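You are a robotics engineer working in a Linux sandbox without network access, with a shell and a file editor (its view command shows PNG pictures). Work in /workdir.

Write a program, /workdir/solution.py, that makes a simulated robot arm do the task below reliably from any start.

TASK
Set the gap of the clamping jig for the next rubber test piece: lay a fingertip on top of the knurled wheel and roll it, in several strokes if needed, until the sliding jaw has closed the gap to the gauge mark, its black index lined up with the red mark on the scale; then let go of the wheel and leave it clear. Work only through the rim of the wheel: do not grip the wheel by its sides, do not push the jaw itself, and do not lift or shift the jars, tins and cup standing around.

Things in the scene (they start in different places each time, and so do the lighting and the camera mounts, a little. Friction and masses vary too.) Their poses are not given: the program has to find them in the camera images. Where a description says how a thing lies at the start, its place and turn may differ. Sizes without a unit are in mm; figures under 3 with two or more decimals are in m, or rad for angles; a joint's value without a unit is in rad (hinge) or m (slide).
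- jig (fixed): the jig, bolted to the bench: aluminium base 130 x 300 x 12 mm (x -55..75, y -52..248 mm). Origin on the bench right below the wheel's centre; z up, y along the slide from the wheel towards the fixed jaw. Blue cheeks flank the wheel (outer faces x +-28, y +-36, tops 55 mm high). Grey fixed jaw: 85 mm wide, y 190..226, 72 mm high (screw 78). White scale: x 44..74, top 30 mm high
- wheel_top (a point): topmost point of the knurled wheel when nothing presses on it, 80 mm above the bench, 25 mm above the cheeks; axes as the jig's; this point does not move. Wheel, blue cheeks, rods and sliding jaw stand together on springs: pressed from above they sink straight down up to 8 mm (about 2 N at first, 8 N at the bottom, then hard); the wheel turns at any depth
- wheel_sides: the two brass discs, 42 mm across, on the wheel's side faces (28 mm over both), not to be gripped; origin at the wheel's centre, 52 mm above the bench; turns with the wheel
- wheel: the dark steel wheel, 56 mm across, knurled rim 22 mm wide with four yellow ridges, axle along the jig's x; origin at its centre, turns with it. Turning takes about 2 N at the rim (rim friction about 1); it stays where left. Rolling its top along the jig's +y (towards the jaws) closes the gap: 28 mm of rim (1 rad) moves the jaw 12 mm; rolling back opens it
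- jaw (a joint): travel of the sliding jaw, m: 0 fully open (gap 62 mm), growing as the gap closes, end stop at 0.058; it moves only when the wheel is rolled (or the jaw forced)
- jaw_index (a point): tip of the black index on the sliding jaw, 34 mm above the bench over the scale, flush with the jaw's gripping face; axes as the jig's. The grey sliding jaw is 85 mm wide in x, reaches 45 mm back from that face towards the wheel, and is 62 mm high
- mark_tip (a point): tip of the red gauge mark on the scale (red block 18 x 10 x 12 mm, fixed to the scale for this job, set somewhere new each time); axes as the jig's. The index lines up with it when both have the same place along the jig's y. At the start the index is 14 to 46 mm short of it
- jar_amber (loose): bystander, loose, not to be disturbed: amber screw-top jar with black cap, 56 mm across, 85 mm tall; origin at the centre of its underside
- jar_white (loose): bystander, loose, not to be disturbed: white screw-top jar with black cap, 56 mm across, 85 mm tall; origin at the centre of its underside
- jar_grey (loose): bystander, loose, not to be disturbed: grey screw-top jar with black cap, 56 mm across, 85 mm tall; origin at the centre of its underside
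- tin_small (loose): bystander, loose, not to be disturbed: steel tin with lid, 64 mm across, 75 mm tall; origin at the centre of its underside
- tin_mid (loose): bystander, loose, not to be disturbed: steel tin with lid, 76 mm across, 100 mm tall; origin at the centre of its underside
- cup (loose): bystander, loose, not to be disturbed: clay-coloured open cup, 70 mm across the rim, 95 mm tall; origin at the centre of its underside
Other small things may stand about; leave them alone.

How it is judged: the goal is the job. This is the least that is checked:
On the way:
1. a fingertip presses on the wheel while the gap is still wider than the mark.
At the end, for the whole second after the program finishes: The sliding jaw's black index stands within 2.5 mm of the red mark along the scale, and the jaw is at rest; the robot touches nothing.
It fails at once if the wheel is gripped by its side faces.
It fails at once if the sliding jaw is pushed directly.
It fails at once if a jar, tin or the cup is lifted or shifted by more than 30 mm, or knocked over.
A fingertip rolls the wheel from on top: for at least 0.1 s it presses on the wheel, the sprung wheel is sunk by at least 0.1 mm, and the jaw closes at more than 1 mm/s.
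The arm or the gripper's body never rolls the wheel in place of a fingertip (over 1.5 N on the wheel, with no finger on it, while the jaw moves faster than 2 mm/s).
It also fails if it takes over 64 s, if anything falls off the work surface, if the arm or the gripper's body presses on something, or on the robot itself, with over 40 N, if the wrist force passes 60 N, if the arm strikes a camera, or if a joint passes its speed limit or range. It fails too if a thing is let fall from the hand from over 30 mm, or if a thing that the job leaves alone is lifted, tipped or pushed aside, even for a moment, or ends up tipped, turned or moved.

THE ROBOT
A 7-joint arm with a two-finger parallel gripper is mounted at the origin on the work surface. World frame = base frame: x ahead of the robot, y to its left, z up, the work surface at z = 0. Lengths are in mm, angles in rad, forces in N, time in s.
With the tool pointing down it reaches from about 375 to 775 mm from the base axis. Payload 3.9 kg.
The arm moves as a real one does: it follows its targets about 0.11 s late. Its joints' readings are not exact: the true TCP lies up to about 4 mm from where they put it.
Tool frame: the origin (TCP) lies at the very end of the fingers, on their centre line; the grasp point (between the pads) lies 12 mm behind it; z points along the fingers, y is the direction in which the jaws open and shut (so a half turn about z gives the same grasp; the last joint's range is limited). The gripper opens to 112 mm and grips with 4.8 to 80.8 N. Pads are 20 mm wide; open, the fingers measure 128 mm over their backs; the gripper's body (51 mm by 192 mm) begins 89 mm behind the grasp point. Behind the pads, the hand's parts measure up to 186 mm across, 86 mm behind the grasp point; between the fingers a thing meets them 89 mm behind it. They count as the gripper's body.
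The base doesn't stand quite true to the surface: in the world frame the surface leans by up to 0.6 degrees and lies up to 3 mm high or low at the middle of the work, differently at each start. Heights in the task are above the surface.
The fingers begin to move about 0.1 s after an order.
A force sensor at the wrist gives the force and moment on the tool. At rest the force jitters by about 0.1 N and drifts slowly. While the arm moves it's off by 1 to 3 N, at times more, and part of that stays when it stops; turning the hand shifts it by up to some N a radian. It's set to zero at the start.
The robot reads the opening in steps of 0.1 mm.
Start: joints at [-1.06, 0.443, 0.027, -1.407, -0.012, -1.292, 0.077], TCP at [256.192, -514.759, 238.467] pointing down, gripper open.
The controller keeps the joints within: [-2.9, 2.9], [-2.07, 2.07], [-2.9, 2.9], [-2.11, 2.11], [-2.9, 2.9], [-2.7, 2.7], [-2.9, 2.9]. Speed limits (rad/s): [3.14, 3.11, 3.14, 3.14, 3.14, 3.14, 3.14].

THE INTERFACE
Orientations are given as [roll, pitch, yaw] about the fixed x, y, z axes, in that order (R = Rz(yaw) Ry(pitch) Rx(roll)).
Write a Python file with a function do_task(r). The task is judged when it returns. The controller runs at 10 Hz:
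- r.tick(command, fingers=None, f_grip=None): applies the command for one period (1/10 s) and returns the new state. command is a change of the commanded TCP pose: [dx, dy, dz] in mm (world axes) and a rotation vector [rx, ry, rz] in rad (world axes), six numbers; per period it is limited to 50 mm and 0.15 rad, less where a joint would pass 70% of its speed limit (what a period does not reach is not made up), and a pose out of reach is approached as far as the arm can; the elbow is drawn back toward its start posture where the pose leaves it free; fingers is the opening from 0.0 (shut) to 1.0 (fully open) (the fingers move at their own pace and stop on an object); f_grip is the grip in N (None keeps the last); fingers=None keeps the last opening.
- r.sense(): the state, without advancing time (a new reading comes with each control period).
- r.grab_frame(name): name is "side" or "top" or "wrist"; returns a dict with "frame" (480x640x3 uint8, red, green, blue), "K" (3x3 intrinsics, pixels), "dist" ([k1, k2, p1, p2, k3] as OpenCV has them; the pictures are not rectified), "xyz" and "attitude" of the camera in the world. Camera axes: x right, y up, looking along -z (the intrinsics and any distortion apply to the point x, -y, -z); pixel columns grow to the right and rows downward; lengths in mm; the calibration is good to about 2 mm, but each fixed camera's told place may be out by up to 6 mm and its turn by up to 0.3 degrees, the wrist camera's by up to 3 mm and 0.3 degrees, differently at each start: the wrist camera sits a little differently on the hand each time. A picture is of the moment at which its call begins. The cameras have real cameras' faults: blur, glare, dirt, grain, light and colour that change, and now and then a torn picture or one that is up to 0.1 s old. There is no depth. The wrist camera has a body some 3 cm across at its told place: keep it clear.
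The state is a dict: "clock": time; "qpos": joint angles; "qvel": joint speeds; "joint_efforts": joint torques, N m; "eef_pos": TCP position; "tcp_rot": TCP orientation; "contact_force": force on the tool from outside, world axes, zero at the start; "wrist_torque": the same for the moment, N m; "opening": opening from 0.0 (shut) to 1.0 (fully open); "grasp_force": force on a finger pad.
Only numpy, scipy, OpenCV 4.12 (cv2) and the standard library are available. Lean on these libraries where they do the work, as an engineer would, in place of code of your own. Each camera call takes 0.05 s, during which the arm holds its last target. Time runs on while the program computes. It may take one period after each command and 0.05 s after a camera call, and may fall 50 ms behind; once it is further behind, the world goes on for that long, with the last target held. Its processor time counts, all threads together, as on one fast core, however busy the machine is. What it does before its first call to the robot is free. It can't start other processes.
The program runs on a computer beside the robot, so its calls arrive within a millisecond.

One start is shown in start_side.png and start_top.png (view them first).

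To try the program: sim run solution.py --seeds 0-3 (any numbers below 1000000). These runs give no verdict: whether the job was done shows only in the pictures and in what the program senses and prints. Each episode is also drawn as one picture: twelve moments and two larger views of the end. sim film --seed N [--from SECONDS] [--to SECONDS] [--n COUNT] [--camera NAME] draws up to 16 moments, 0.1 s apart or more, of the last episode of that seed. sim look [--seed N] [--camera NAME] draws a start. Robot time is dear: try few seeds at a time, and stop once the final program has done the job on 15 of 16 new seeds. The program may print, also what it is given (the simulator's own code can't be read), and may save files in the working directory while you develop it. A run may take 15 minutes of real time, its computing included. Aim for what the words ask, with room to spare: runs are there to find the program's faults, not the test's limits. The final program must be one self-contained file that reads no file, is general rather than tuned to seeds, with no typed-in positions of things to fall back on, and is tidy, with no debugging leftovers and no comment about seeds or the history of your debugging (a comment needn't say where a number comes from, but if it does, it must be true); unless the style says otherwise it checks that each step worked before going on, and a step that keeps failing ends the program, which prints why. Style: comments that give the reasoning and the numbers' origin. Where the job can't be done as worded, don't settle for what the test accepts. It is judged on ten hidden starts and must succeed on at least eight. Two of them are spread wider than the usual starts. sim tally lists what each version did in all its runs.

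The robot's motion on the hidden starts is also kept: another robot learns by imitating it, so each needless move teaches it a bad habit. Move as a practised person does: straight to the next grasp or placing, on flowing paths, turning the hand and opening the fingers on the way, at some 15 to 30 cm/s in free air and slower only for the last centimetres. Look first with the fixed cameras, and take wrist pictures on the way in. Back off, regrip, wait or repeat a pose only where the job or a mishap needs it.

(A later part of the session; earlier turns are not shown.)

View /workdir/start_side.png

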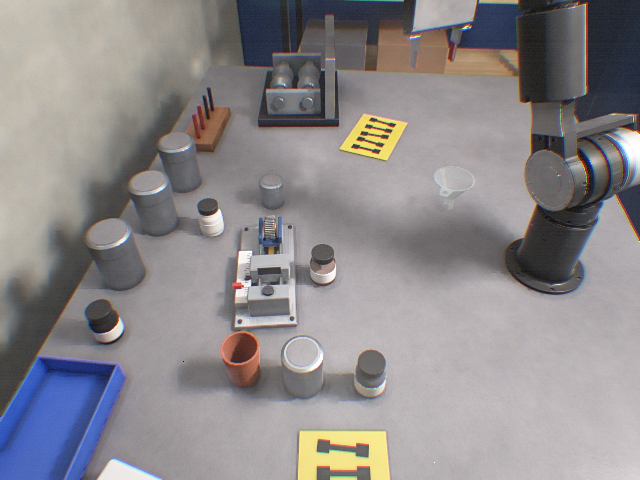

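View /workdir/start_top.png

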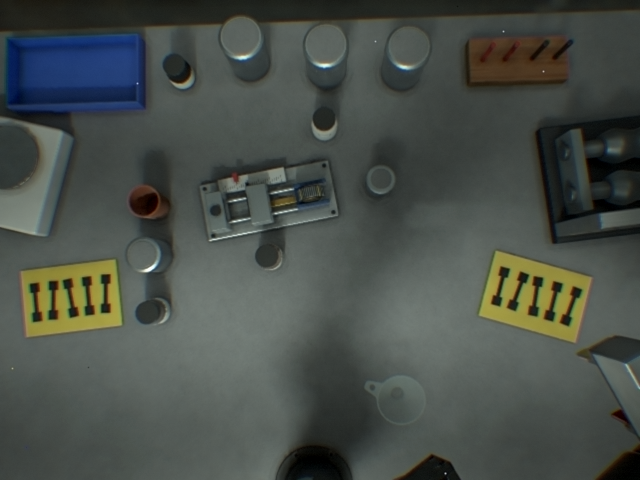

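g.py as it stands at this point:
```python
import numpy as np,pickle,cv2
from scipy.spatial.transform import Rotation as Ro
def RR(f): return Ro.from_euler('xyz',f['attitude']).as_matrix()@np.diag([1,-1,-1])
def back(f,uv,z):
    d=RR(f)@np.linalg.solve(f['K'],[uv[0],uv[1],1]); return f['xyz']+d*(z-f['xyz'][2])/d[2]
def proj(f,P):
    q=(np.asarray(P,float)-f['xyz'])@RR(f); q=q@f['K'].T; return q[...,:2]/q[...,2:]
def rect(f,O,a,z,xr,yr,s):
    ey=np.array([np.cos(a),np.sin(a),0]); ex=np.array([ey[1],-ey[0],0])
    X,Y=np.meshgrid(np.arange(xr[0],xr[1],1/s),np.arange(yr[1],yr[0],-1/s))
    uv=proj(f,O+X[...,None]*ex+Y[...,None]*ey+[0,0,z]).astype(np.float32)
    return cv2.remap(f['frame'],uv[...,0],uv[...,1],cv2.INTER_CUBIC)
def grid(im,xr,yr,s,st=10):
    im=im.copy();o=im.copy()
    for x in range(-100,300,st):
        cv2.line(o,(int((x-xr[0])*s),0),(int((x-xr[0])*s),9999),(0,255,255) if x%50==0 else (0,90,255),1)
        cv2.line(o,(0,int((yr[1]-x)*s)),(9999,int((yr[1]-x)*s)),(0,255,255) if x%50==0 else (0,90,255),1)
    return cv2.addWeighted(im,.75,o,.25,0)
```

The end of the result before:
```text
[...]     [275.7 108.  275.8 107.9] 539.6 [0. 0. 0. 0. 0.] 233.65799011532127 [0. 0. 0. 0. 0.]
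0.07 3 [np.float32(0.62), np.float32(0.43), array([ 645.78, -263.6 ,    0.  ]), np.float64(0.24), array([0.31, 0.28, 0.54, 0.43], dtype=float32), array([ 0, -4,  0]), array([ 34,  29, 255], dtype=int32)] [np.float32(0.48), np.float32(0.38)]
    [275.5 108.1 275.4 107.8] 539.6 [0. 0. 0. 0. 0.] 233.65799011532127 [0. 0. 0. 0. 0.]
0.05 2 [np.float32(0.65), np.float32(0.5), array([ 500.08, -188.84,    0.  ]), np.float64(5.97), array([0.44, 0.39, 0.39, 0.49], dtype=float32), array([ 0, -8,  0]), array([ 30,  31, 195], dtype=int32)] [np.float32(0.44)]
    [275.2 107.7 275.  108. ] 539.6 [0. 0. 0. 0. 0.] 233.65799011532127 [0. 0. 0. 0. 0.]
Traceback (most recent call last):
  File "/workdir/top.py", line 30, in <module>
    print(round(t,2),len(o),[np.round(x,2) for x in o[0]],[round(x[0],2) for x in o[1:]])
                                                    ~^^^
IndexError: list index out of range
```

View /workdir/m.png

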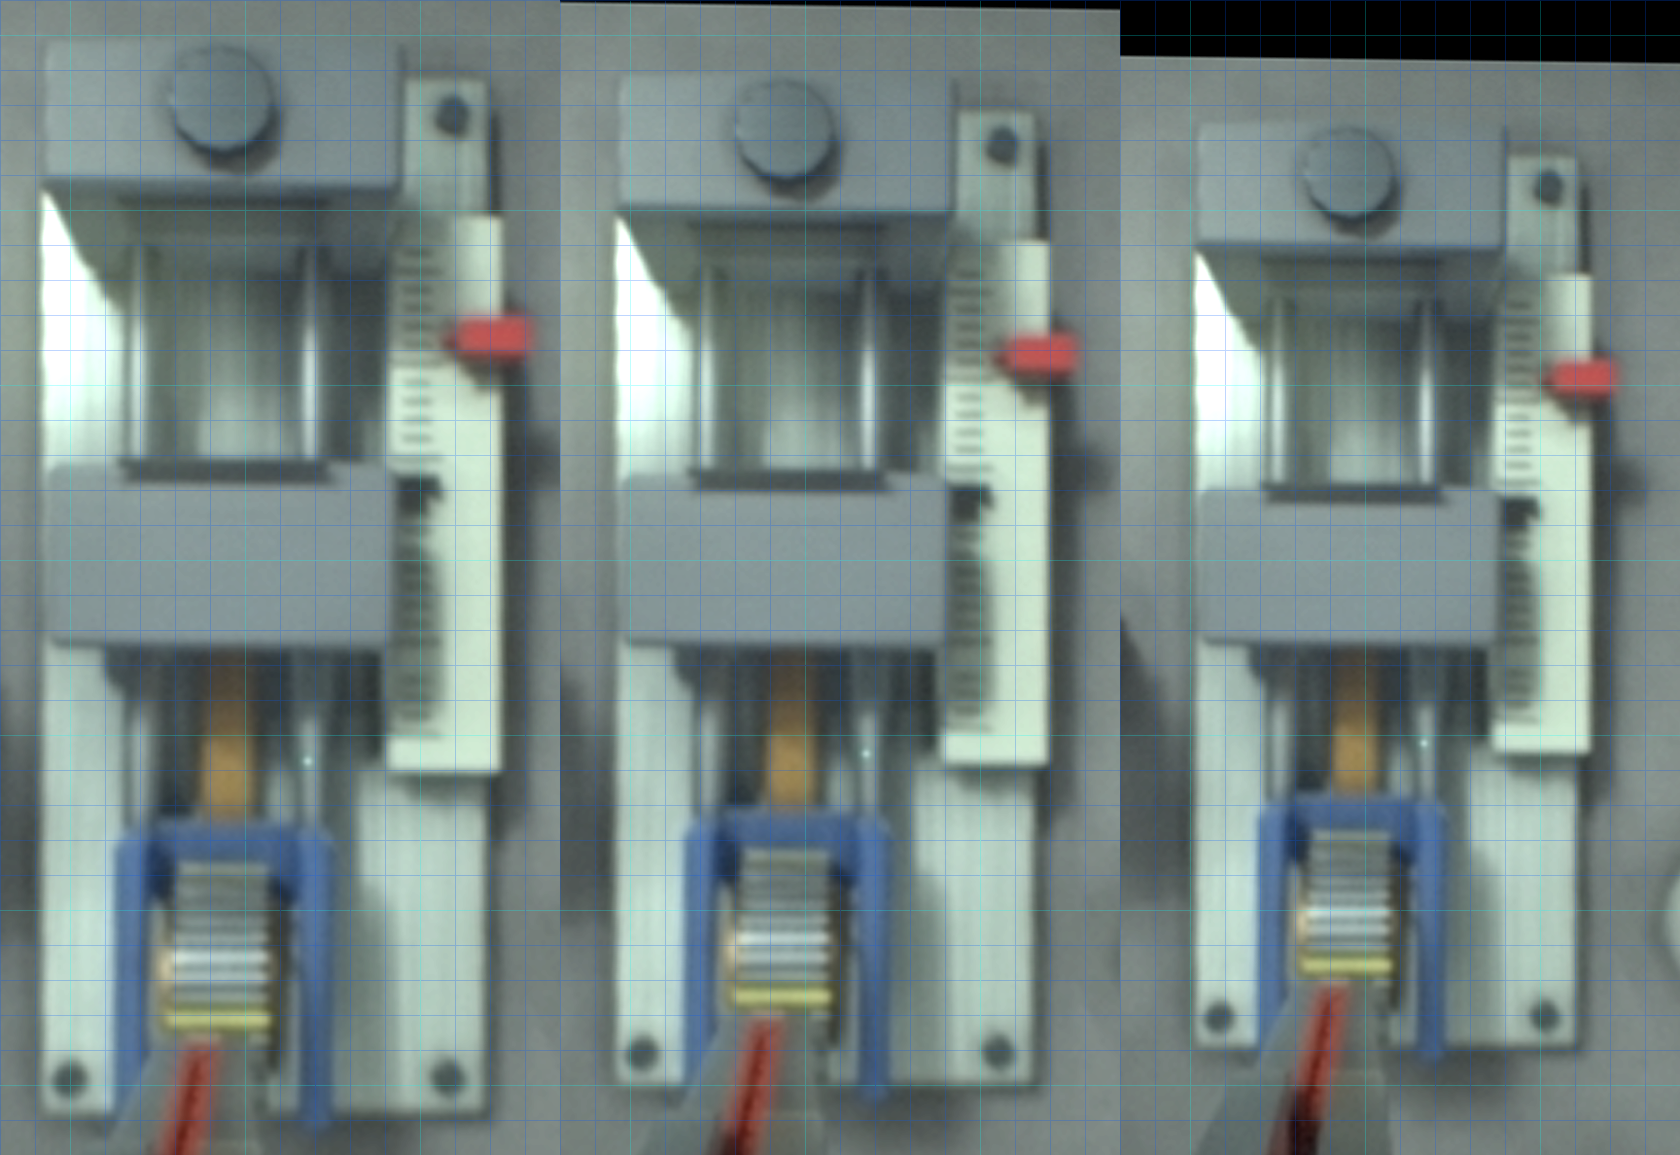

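```bash
cd /workdir; python3 -c "
from g import *
import glob
I=[pickle.load(open(p,'rb'))[1]['top']['frame'] for p in sorted(glob.glob('d/start*'))]
cv2.imwrite('m.png',np.vstack([np.hstack(I[k:k+3]) for k in (0,3,6,9)])[...,::-1])"
```

View /workdir/m.png

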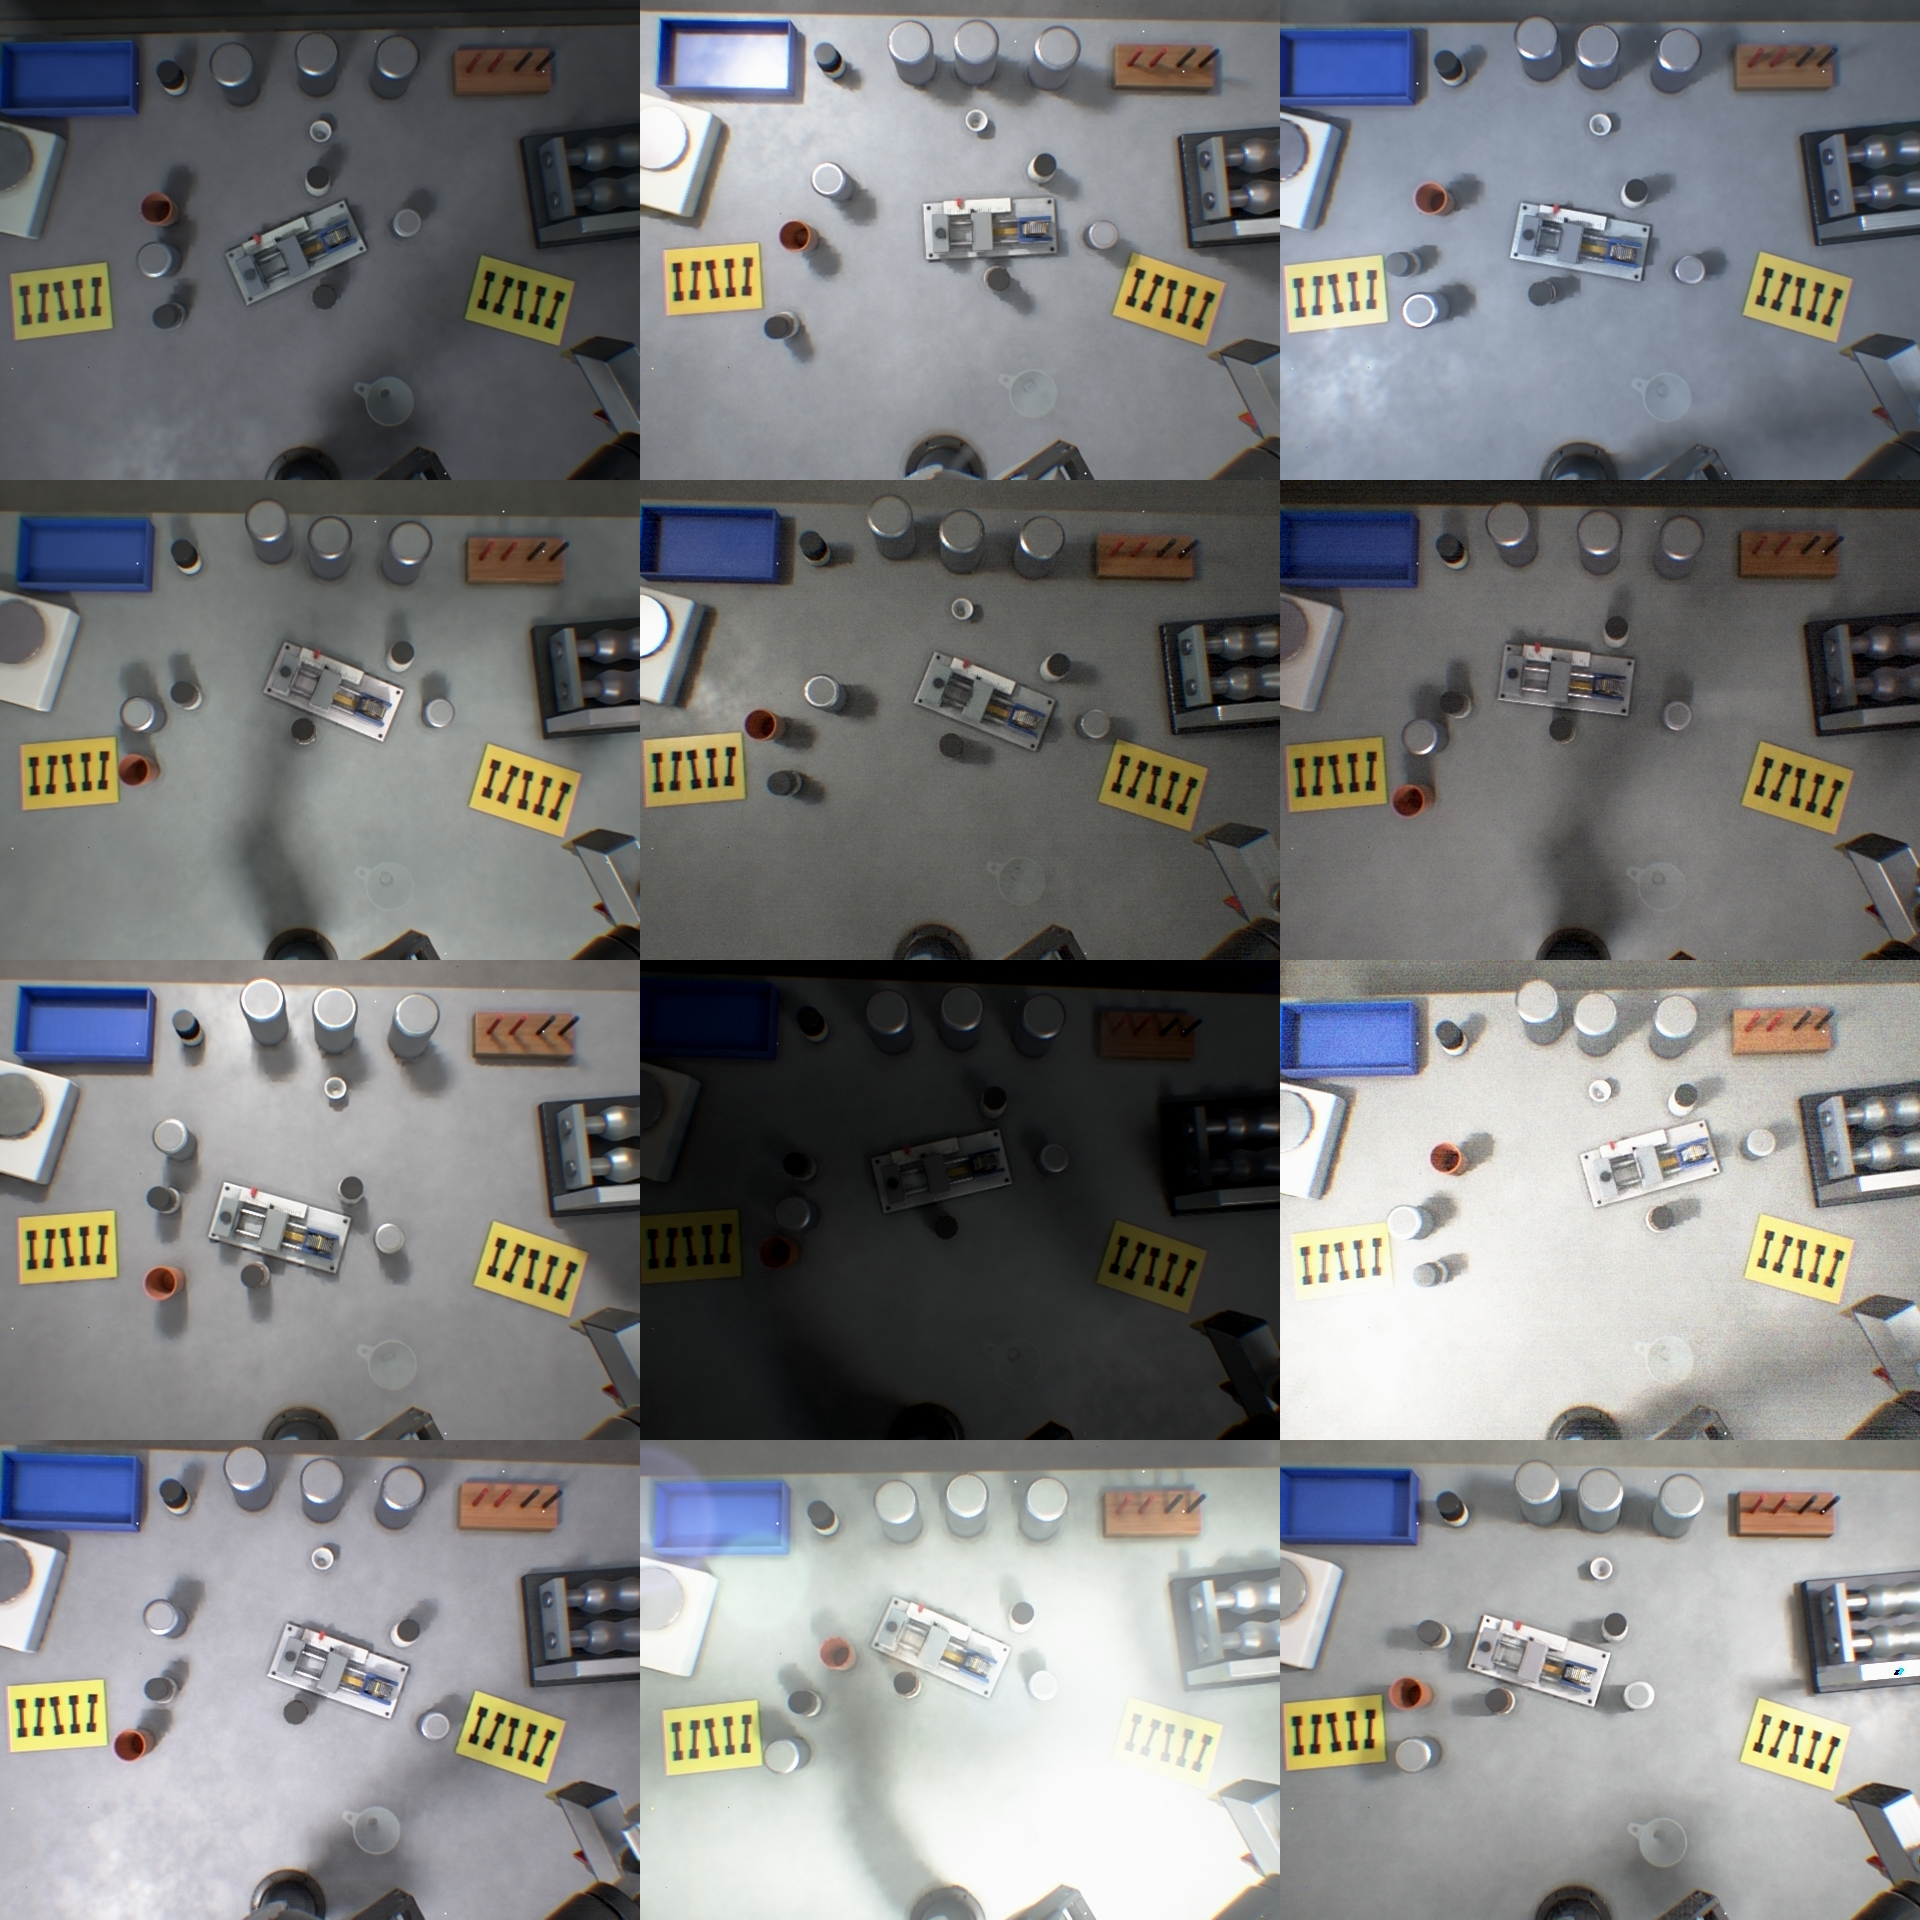

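```bash
cd /workdir; cat > top.py <<'E'
from g import *
import glob,time
BOLTS=np.array([[-44,-40,14],[64,-40,14],[64,236,14],[-44,236,14.]])
def axes(a): return np.array([[np.cos(a),-np.sin(a),0],[np.sin(a),np.cos(a),0],[0,0,1]])
def spots(gray,rad):
    n=int(round(1.9*rad)); yy,xx=np.mgrid[-n:n+1,-n:n+1]
    t=np.clip((np.hypot(xx,yy)-rad)/2+.5,0,1).astype(np.float32)
    return np.pad(cv2.matchTemplate(gray,t,cv2.TM_CCOEFF_NORMED),n)
def samp(im,uv):
    uv=uv.astype(np.float32);return cv2.remap(im,uv.reshape(1,-1,2),None,cv2.INTER_LINEAR).reshape(uv.shape[:-1]+im.shape[2:])
PAT=np.array([(x,y,55,1) for x in(-24,24) for y in range(-30,31,10)]+[(0,y,34,-1) for y in range(44,80,5)]+[(x,y,z,0) for x,z in((-45,12),(60,25)) for y in range(-20,121,20)],float)
def find(f):
    im=f['frame'].astype(np.float32); gray=cv2.GaussianBlur(im.mean(2),(0,0),.6)
    S=spots(gray,4.5*f['K'][0,0]/f['xyz'][2])
    v,u=np.nonzero((S==cv2.dilate(S,np.ones((5,5))))&(S>.55)); o=np.argsort(-S[v,u])[:150]
    P=np.array([back(f,x,14) for x in zip(u[o],v[o])])
    D=np.linalg.norm(P[:,None]-P,axis=2); out=[]
    chroma=im[...,2]-im[...,:2].mean(2)
    for i,j in zip(*np.nonzero(abs(D-276)<6)):
        d=P[j]-P[i];a=np.arctan2(-d[0],d[1]);R=axes(a)
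        for k in (0,1):
            O=(P[i]+P[j])/2-R@(BOLTS[k]+[0,138,0])
            b=samp(cv2.dilate(S,np.ones((3,3))) if 0 else S,proj(f,O+BOLTS@R.T))
            if np.sort(b)[1]<.3: continue
            c=np.corrcoef(samp(chroma,proj(f,O+PAT[:,:3]@R.T)),PAT[:,3])[0,1]
            out.append((b.mean()+c,c,O,a,b,len(o)))
    out.sort(key=lambda o:-o[0]);return out
if __name__=='__main__':
  I=[]
  for p in sorted(glob.glob('d/start*')):
    s,F=pickle.load(open(p,'rb'));f=F['top'];t=time.time();o=find(f);t=time.time()-t
    print(round(t,2),len(o),[np.round(x,2) for x in o[0]],[round(x[0],2) for x in o[1:4]])
    O,a=o[0][2:4]
    I.append(cv2.normalize(rect(f,O,a+np.pi/2,13,(-90,110),(-80,280),1.5),None,0,255,cv2.NORM_MINMAX))
  cv2.imwrite('m.png',np.vstack([np.hstack(I[:6]),np.hstack(I[6:12])])[...,::-1])
E
python3 top.py | sed 's/np.float..//g;s/array//g'
```

View /workdir/m.png

```text
0.04 94 [(1.61), (0.98), ([542.91, -79.19,   0.  ]), (0.4), ([0.5 , 0.63, 0.73, 0.67], dtype=float32), np.int64(150)] [(1.6), (1.06), (1.05)]
0.03 60 [(1.78), (0.97), ([ 548.44, -194.54,    0.  ]), (0.08), ([0.8 , 0.9 , 0.94, 0.6 ], dtype=float32), np.int64(150)] [(1.76), (1.2), (1.05)]
0.04 92 [(1.68), (0.97), ([ 499.85, -102.13,    0.  ]), (-0.2), ([0.69, 0.62, 0.79, 0.77], dtype=float32), np.int64(150)] [(1.64), (1.21), (1.08)]
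0.03 66 [(1.68), (0.96), ([ 567.33, -150.25,    0.  ]), (-0.38), ([0.74, 0.71, 0.74, 0.71], dtype=float32), np.int64(150)] [(1.68), (1.18), (0.97)]
0.03 62 [(1.8), (0.99), ([ 545.76, -198.05,    0.  ]), (-0.37), ([0.82, 0.82, 0.83, 0.78], dtype=float32), np.int64(150)] [(1.76), (0.92), (0.82)]
0.03 56 [(1.8), (0.95), ([616.53, -74.43,   0.  ]), (-0.11), ([0.92, 0.87, 0.74, 0.83], dtype=float32), np.int64(150)] [(1.75), (0.92), (0.83)]
0.04 90 [(1.74), (0.95), ([440.82, -33.44,   0.  ]), (-0.24), ([0.74, 0.8 , 0.96, 0.66], dtype=float32), np.int64(150)] [(1.63), (1.03), (1.01)]
0.03 74 [(1.78), (0.95), ([ 619.49, -117.27,    0.  ]), (0.25), ([0.79, 0.82, 0.89, 0.82], dtype=float32), np.int64(150)] [(1.71), (0.86), (0.8)]
0.04 92 [(1.77), (0.98), ([ 645.86, -262.53,    0.  ]), (0.25), ([0.67, 0.82, 0.92, 0.75], dtype=float32), np.int64(150)] [(1.77), (1.27), (1.1)]
0.03 64 [(1.65), (0.95), ([ 498.24, -188.31,    0.  ]), (-0.32), ([0.65, 0.75, 0.72, 0.66], dtype=float32), np.int64(150)] [(1.62), (1.22), (1.02)]
0.03 38 [(1.8), (0.98), ([567.22, -73.48,   0.  ]), (-0.42), ([0.86, 0.79, 0.8 , 0.84], dtype=float32), np.int64(150)] [(1.79), (1.04), (1.0)]
0.03 80 [(1.73), (0.97), ([547.34,  -3.05,   0.  ]), (-0.3), ([0.79, 0.84, 0.67, 0.76], dtype=float32), np.int64(150)] [(1.69), (1.13), (1.06)]
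```

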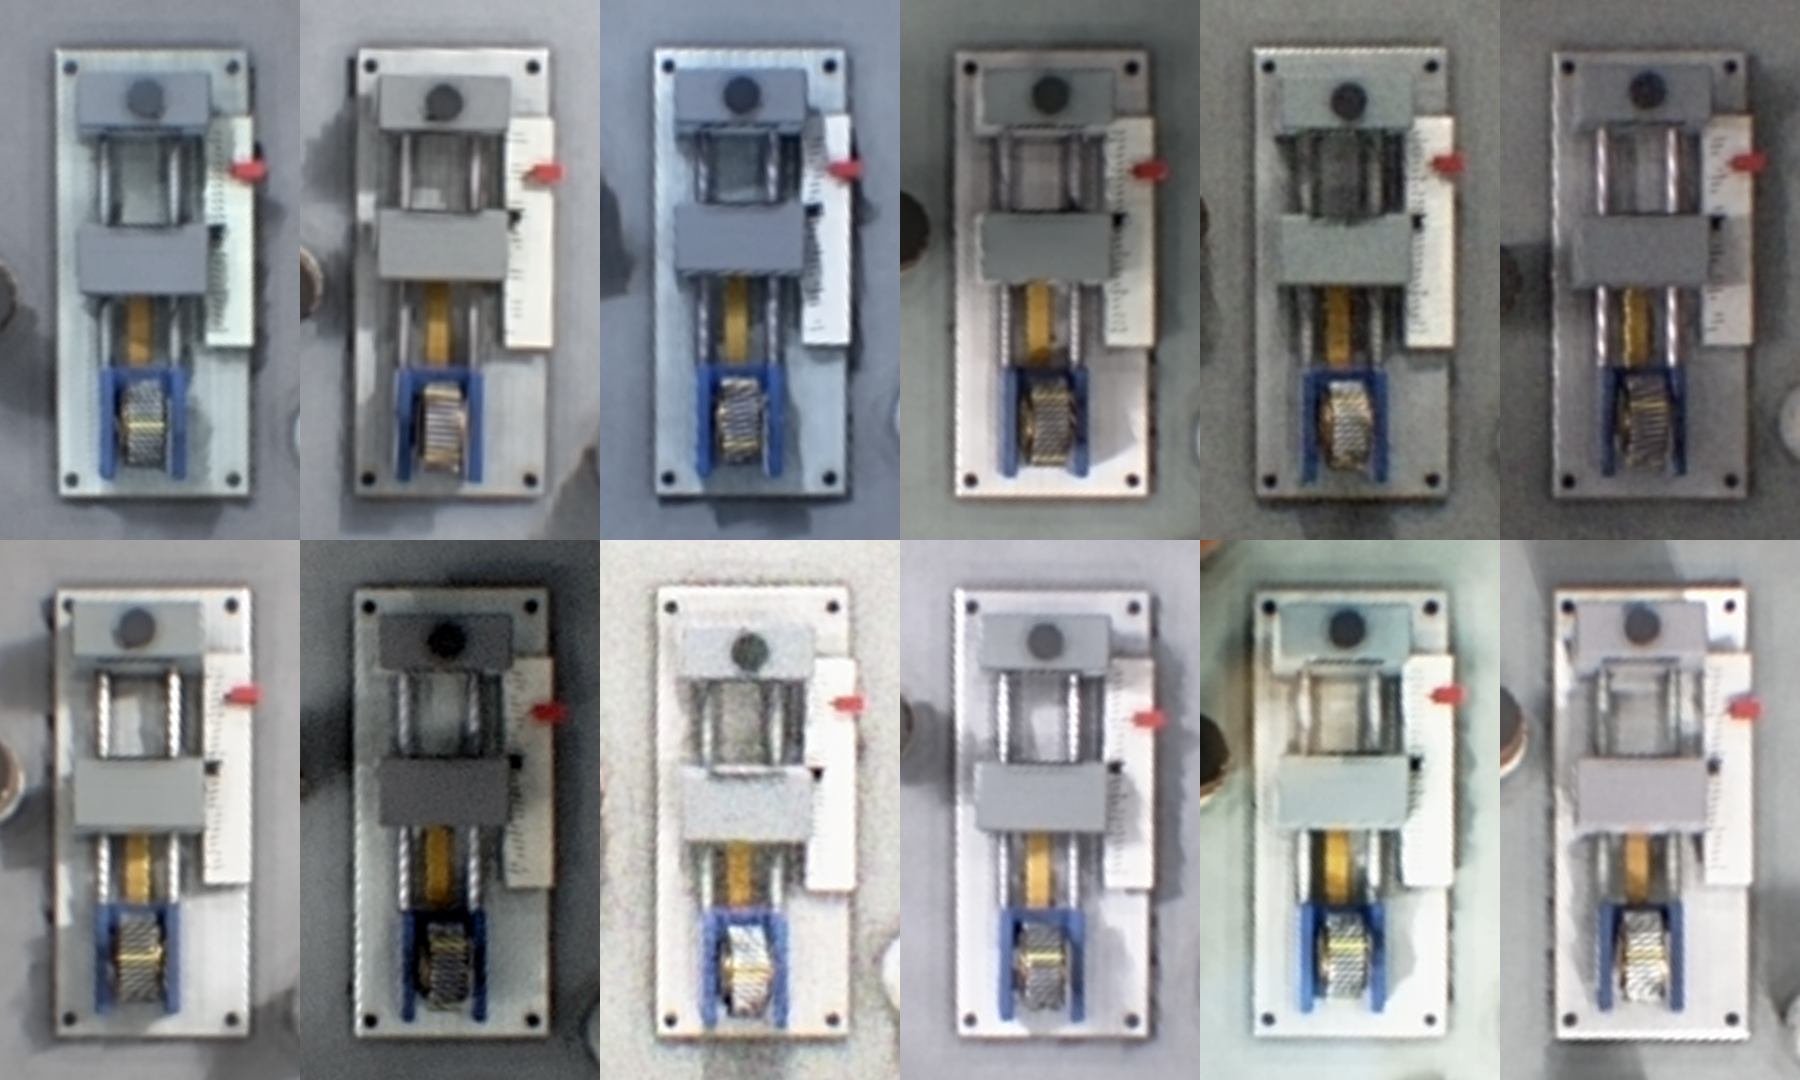

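```bash
cd /workdir; mkdir -p e; (sed -n '1,$p' g.py; sed '/^if __name__/,$d;/^from g import/d' top.py; cat <<'E'
from scipy.optimize import least_squares
def wfit(f,O,R):
    gray=cv2.GaussianBlur(f['frame'].astype(np.float32).mean(2),(0,0),.6)
    S=spots(gray,4.5*f['K'][0,0]/(f['xyz'][2]+20)); U=[]
    for u,v in proj(f,O+BOLTS[:3]@R.T).round().astype(int):
        w=S[max(v-12,0):v+13,u-12:u+13];j,i=np.unravel_index(w.argmax(),w.shape);j+=max(v-12,0);i+=u-12
        p=lambda a,b,c:.5*(a-c)/(a-2*b+c)
        U.append([i+p(*S[j,i-1:i+2]),j+p(*S[j-1:j+2,i]),w.max()])
    U=np.array(U)
    x=least_squares(lambda x:(proj(f,x[:3]+BOLTS[:3]@(axes(x[3])@R).T)-U[:,:2]).ravel(),[*O,0]);print('fit',(x.x[:3]-O).round(1),x.x[3].round(4),x.fun.round(1),U[:,2].round(2))
    return x.x[:3],axes(x.x[3])@R
def do_task(r):
    ft=r.grab_frame('top');O,a=find(ft)[0][2:4];J=axes(a);name='e/%d_%d.pkl'%tuple(O[:2])
    s=r.sense(); L=[]; Fr=[]
    st={'p':s['eef_pos'].copy(),'R':Ro.from_euler('xyz',s['tcp_rot'])}
    def go(p,R):
        s=r.tick(list(p-st['p'])+list((R*st['R'].inv()).as_rotvec()),fingers=0.0,f_grip=40); st['p']=p.copy(); st['R']=R; L.append((p.copy(),s)); return s
    def pic(tag): Fr.append((tag,r.sense(),r.grab_frame('wrist')))
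    p0=st['p'].copy(); y0=s['tcp_rot'][2]; p1=O+[0,0,130]
    for k in range(1,29):
        u=k/28; u=u*u*(3-2*u)
        go(p0+(p1-p0)*u,Ro.from_euler('xyz',[np.pi,0,y0+(a+np.pi/2-y0)*u]))
    R=st['R']
    for k in range(3): go(p1,R)
    pic('hover'); O,J=wfit(Fr[-1][2],O,J)
    for z in np.linspace(130,86,6): go(O+[0,0,z],R)
    for k in range(3): s=go(O+[0,0,86],R)
    F0=s['contact_force']; pic('low')
    def log(s): print(np.round((st['p']-O)@J,1),np.round((s['eef_pos']-O)@J,1),np.round((s['contact_force']-F0)@J,1),round(s['grasp_force'],1))
    for z in np.arange(85,68,-.6):
        s=go(O+[0,0,z],R); F=s['contact_force']-F0
        if F[2]>.8: log(s)
        if F[2]>10: break
    for k in range(2): log(go(st['p'],R))
    pic('press'); z+=1
    for y in np.arange(0,17,2.): log(go(O+J@[0,y,z],R))
    pic('end')
    for y,h in ((16,6),(8,10),(0,10),(-8,10),(-14,6),(-14,3),(-14,0),(-14,0)): go(O+J@[0,y,z+h],R); 
    pic('start')
    for y in np.arange(-14,17,3.): log(go(O+J@[0,y,z],R))
    pic('end')
    for h in (5,15,25,25,25): go(O+J@[0,16,z+h],R)
    pic('up')
    pickle.dump((O,J,L,Fr,ft),open(name,'wb'))
E
) > p2.py; sim run p2.py --seeds 1,8,9,11
```

```text
seed 1: ran (10.4 s)
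  peaks (forces smoothed over 0.04 s; joint_speed as a share of its limit): {'wrist_N': 29.72, 'joint_speed': 0.3}
  printed:
    fit [-0.6 -9.  -4.3] -0.005 [ 0.1 -0.4  0.   0.5 -0.1 -0. ] [0.72 0.81 0.66]
    [ 0.   0.  81.4] [-0.2 -0.3 82.7] [-0.3  0.4  2.5] 1.1
    [ 0.   0.  80.8] [-0.2 -0.3 82.2] [-0.8  0.4  2.8] 1.3
    [ 0.   0.  80.2] [-0.2 -0.3 81.5] [-1.   0.7  3.2] 1.5
    [ 0.   0.  79.6] [-0.1 -0.3 80.9] [-0.9  0.7  3.9] 1.8
    [ 0.  0. 79.] [-0.2 -0.3 80.7] [-1.9  2.   9.7] 4.8
    [ 0.   0.  78.4] [-0.1 -0.4 80.6] [-2.7  2.7 13.8] 6.8
    [ 0.   0.  78.4] [-0.2 -0.4 80.5] [-3.2  3.1 16.3] 8.0
    [ 0.   0.  78.4] [-0.1 -0.4 80.5] [-3.2  3.1 16. ] 7.8
    [ 0.   0.  79.4] [-0.1 -0.5 80.5] [-3.6  2.8 13.9] 6.8
    [-0.   2.  79.4] [-0.1 -0.4 80.7] [-1.7  0.   8.2] 3.9
    [ 0.   4.  79.4] [-0.1 -0.1 80.9] [-2.8 -2.2  5.6] 2.7
    [-0.   6.  79.4] [ 0.   1.3 80.9] [-4.9 -2.3  4.9] 2.2
    [ 0.   8.  79.4] [ 1.2  3.3 80.9] [-3.7 -2.3  5.5] 2.5
    [-0.  10.  79.4] [ 1.1  5.2 80.5] [-5.1 -2.7 13.7] 6.8
    [ 0.  12.  79.4] [ 1.1  6.6 80.4] [-5.5 -3.5 18.1] 9.1
    [-0.  14.  79.4] [ 1.1  8.  80.2] [-6.1 -3.6 23.4] 11.6
    [ 0.  16.  79.4] [ 1.   9.7 80. ] [-6.5 -3.9 27.8] 14.0
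    [  0.  -14.   79.4] [ -1.1 -16.7  80.6] [0.7 0.9 3.1] 1.2
    [  0.  -11.   79.4] [ -0.9 -16.3  80.7] [-0.8 -1.6  3. ] 1.6
    [-0.  -8.  79.4] [ -0.5 -14.9  80.7] [-3.2 -3.7  4.1] 2.0
    [-0.  -5.  79.4] [ -0.6 -12.1  79.9] [-5.7 -7.  21.8] 10.8
    [ 0.  -2.  79.4] [ -0.7 -10.9  79.9] [-5.7 -7.6 26.2] 13.1
    [ 0.   1.  79.4] [-0.7 -7.7 80.1] [-6.3 -5.4 29. ] 14.2
    [ 0.   4.  79.4] [-0.7 -3.9 80.1] [-6.8 -4.3 29.1] 14.3
    [-0.   7.  79.4] [-0.7 -0.9 80.1] [-6.4 -4.1 28.4] 14.2
    [-0.  10.  79.4] [-0.8  2.1 80.1] [-7.  -4.1 28.9] 14.2
    [ 0.  13.  79.4] [-0.8  5.1 80. ] [-6.7 -4.7 28.6] 14.1
    [ 0.  16.  79.4] [-0.8  8.1 80. ] [-6.8 -4.4 27.9] 13.9
seed 8: ran (10.6 s)
  peaks (forces smoothed over 0.04 s; joint_speed as a share of its limit): {'wrist_N': 27.99, 'joint_speed': 0.28}
  printed:
    fit [-4.9  4.7 -3.4] -0.0021 [-0.1  0.   0.1 -0.   0.   0. ] [0.81 0.91 0.73]
    [ 0.   0.  80.2] [-0.  -0.4 81.5] [-0.4  0.4  2.5] 1.0
    [ 0.   0.  79.6] [ 0.  -0.3 81.1] [-0.5  0.2  2.8] 1.2
    [ 0.  0. 79.] [ 0.  -0.3 80.5] [-0.6  0.6  3.2] 1.4
    [ 0.   0.  78.4] [ 0.  -0.3 79.8] [-1.   0.5  3.5] 1.7
    [ 0.   0.  77.8] [ 0.  -0.4 79.4] [-1.5  1.3  8.4] 4.0
    [ 0.   0.  77.2] [ 0.  -0.4 79.3] [-2.2  1.9 11.2] 5.4
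    [ 0.   0.  77.2] [ 0.1 -0.4 79.3] [-2.8  2.3 13. ] 6.4
    [ 0.   0.  77.2] [ 0.1 -0.4 79.3] [-2.8  2.2 12.8] 6.2
    [ 0.   0.  78.2] [ 0.1 -0.4 79.3] [-3.   2.1 10.9] 5.3
    [-0.   2.  78.2] [ 0.1 -0.3 79.5] [-1.2 -0.3  6.4] 3.0
    [ 0.   4.  78.2] [ 0.  -0.  79.5] [-2.2 -2.4  5. ] 2.2
    [-0.   6.  78.2] [ 0.1  1.6 79.5] [-4.  -2.1  5.4] 2.5
    [ 0.   8.  78.2] [ 0.8  3.7 79.5] [-4.3 -2.3  5.8] 2.6
    [-0.  10.  78.2] [ 0.8  5.5 79.3] [-5.4 -2.9 11.8] 5.9
    [ 0.  12.  78.2] [ 0.7  6.9 79.1] [-5.8 -3.7 16.5] 8.1
    [-0.  14.  78.2] [ 0.7  8.3 78.9] [-6.4 -3.7 21. ] 10.3
    [ 0.  16.  78.2] [ 0.7 10.1 78.7] [-6.8 -2.9 24.7] 12.4
    [  0.  -14.   78.2] [ -0.5 -16.7  79.7] [0.5 1.4 3.1] 1.2
    [  0.  -11.   78.2] [ -0.4 -16.7  79.7] [-0.3 -0.6  3.4] 1.4
    [-0.  -8.  78.2] [ -0.4 -15.6  79.5] [-1.7 -3.4  3.7] 2.0
    [-0.  -5.  78.2] [ -0.4 -12.3  78.7] [-4.  -5.9 20.3] 10.3
    [ 0.  -2.  78.2] [ -0.4 -11.   78.6] [-5.  -6.5 26.5] 13.0
    [ 0.   1.  78.2] [-0.5 -7.8 78.8] [-5.5 -5.5 27.8] 13.6
    [ 0.   4.  78.2] [-0.5 -4.1 78.8] [-5.  -4.4 27.4] 13.6
    [-0.   7.  78.2] [-0.6 -1.2 78.8] [-5.3 -4.5 27.1] 13.5
    [-0.  10.  78.2] [-0.5  1.8 78.8] [-5.8 -4.1 26.8] 13.5
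    [ 0.  13.  78.2] [-0.6  4.8 78.8] [-5.8 -4.4 27.6] 13.4
    [ 0.  16.  78.2] [-0.6  7.7 78.7] [-5.4 -4.2 26.8] 13.3
seed 9: ran (10.5 s)
  peaks (forces smoothed over 0.04 s; joint_speed as a share of its limit): {'wrist_N': 25.46, 'joint_speed': 0.32}
  printed:
    fit [-8.1  2.4 -4.8] -0.0053 [ 0.2 -0.1 -0.1  0.2 -0.  -0. ] [0.84 0.88 0.66]
    [ 0.   0.  81.4] [-0.  -0.3 82.7] [-0.4  0.4  2.5] 1.1
    [ 0.   0.  80.8] [ 0.  -0.3 82.3] [-0.8  0.7  2.9] 1.2
    [ 0.   0.  80.2] [ 0.  -0.3 81.7] [-0.8  0.7  3.1] 1.4
    [ 0.   0.  79.6] [ 0.  -0.3 81.1] [-1.   0.9  3.6] 1.6
    [ 0.  0. 79.] [-0.  -0.3 80.5] [-1.3  1.5  7.1] 3.4
    [ 0.   0.  78.4] [-0.  -0.4 80.4] [-2.   2.3  9.3] 4.5
    [ 0.   0.  77.8] [ 0.  -0.4 80.3] [-2.5  3.  12.2] 6.0
    [ 0.   0.  77.8] [ 0.  -0.5 80.3] [-2.8  3.1 13.8] 6.7
    [ 0.   0.  77.8] [ 0.  -0.5 80.3] [-3.   3.1 13.6] 6.6
    [ 0.   0.  78.8] [ 0.  -0.6 80.4] [-3.1  2.7 11.6] 5.7
    [-0.   2.  78.8] [ 0.  -0.5 80.5] [-2.1  0.9  8.6] 4.2
    [ 0.   4.  78.8] [ 0.1 -0.4 80.5] [-3.6 -1.1  8.1] 3.9
    [-0.   6.  78.8] [ 0.2 -0.2 80.5] [-5.1 -2.3  7.4] 3.6
    [ 0.   8.  78.8] [ 0.1  0.5 80.2] [-5.6 -3.1 16.6] 8.4
    [-0.  10.  78.8] [ 0.1  1.1 79.9] [-6.1 -4.3 24.7] 12.4
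    [ 0.  12.  78.8] [ 0.1  2.7 80. ] [-6.2 -4.  23.4] 11.7
    [-0.  14.  78.8] [ 0.1  4.8 79.9] [-5.4 -3.8 23.7] 11.6
    [ 0.  16.  78.8] [ 0.1  6.8 79.9] [-6.2 -3.7 23.1] 11.6
    [  0.  -14.   78.8] [ -0.3 -16.   80.4] [2.1 1.4 3.3] 1.4
    [  0.  -11.   78.8] [ -0.7 -16.6  80.5] [1.3 1.  3.4] 1.4
    [-0.  -8.  78.8] [ -0.6 -16.1  79.7] [ 0.6 -4.8 10.9] 5.9
    [-0.  -5.  78.8] [ -0.7 -16.   79.4] [ 0.3 -8.2 20.4] 10.8
    [ 0.  -2.  78.8] [ -0.7 -14.   79.7] [ 0.  -7.5 23. ] 11.8
    [ 0.   1.  78.8] [ -0.7 -10.4  79.9] [-1.  -5.5 24.7] 12.3
    [ 0.   4.  78.8] [-0.8 -6.5 80. ] [-1.2 -4.4 25. ] 12.5
    [-0.   7.  78.8] [-0.8 -3.4 79.9] [-1.5 -4.3 25.1] 12.5
    [-0.  10.  78.8] [-0.8 -0.5 79.9] [-1.8 -4.1 24.7] 12.4
    [-0.  13.  78.8] [-0.9  2.5 79.9] [-2.  -4.  25.1] 12.3
    [ 0.  16.  78.8] [-0.9  5.4 79.9] [-2.  -3.9 24.9] 12.3
seed 11: ran (10.3 s)
  peaks (forces smoothed over 0.04 s; joint_speed as a share of its limit): {'wrist_N': 14.1, 'joint_speed': 0.18}
  printed:
    fit [ 3.   1.  -6.9] -0.0092 [-0.1  0.3 -0.  -0.3  0.1  0. ] [0.88 0.91 0.69]
    [ 0.  0. 82.] [ 0.  -0.3 83.1] [-0.5  0.4  2.3] 1.2
    [ 0.   0.  81.4] [ 0.  -0.3 82.7] [-0.8  0.2  2.6] 1.2
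    [ 0.   0.  80.8] [ 0.  -0.3 82.1] [-1.   0.1  2.7] 1.4
    [ 0.   0.  80.2] [ 0.1 -0.3 81.5] [-1.4 -0.   3.3] 1.6
    [ 0.   0.  79.6] [ 0.1 -0.3 81. ] [-2.6  0.2  8.1] 4.0
    [ 0.  0. 79.] [ 0.1 -0.4 80.9] [-3.3 -0.  10.9] 5.4
    [ 0.  0. 79.] [ 0.1 -0.4 80.9] [-4.4 -0.  13.7] 6.8
    [ 0.  0. 79.] [ 0.1 -0.3 80.9] [-4.3 -0.1 13.4] 6.7
    [ 0.  0. 80.] [ 0.1 -0.3 80.9] [-4.5 -0.6 11.3] 5.6
    [ 0.  2. 80.] [ 0.1 -0.2 81. ] [-4.3 -2.3  7.4] 3.7
    [-0.  4. 80.] [ 0.2  0.8 80.9] [-6.5 -3.1 10.3] 5.2
    [ 0.  6. 80.] [ 0.2  3.  81. ] [-7.2 -2.7 11.5] 5.7
    [ 0.  8. 80.] [ 0.2  5.  80.9] [-7.3 -2.7 11. ] 5.5
    [-0. 10. 80.] [ 0.2  7.1 81. ] [-7.7 -2.9 11.3] 5.6
    [ 0. 12. 80.] [ 0.2  9.1 81. ] [-7.7 -2.7 11.3] 5.6
    [ 0. 14. 80.] [ 0.2 11.  81. ] [-7.5 -2.7 10.8] 5.5
    [-0. 16. 80.] [ 0.2 13.2 80.9] [-7.2 -2.1  9.7] 4.8
    [ -0. -14.  80.] [  1.5 -16.8  82.7] [-0.2 -0.  -0.1] 0.0
    [ -0. -11.  80.] [  0.8 -16.4  81.6] [ 0.9 -1.6  1.5] 1.2
    [-0. -8. 80.] [ -0.1 -14.8  80.6] [ 2.7 -3.3  3.3] 2.0
    [-0. -5. 80.] [ -0.1 -11.   80.5] [-2.6 -4.6 12.9] 6.4
    [-0. -2. 80.] [-0.1 -7.  80.8] [-2.7 -3.3 13.5] 6.6
    [-0.  1. 80.] [-0.1 -3.4 80.9] [-3.2 -3.3 12.8] 6.5
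    [-0.  4. 80.] [-0.1 -0.3 80.9] [-3.  -2.8 13.4] 6.6
    [-0.  7. 80.] [-0.1  2.6 80.9] [-2.9 -2.9 13.2] 6.6
    [-0. 10. 80.] [-0.2  5.7 80.9] [-2.6 -2.9 13.2] 6.6
    [-0. 13. 80.] [-0.2  8.5 80.9] [-2.7 -3.2 13.4] 6.7
    [-0. 16. 80.] [-0.2 11.6 80.9] [-3.  -2.8 12.8] 6.4
seed 1 drawn, picture: /workdir/pics/film_17_1.png
seed 8 drawn, picture: /workdir/pics/film_17_8.png
seed 9 drawn, picture: /workdir/pics/film_17_9.png
seed 11 drawn, picture: /workdir/pics/film_17_11.png
4 run
```

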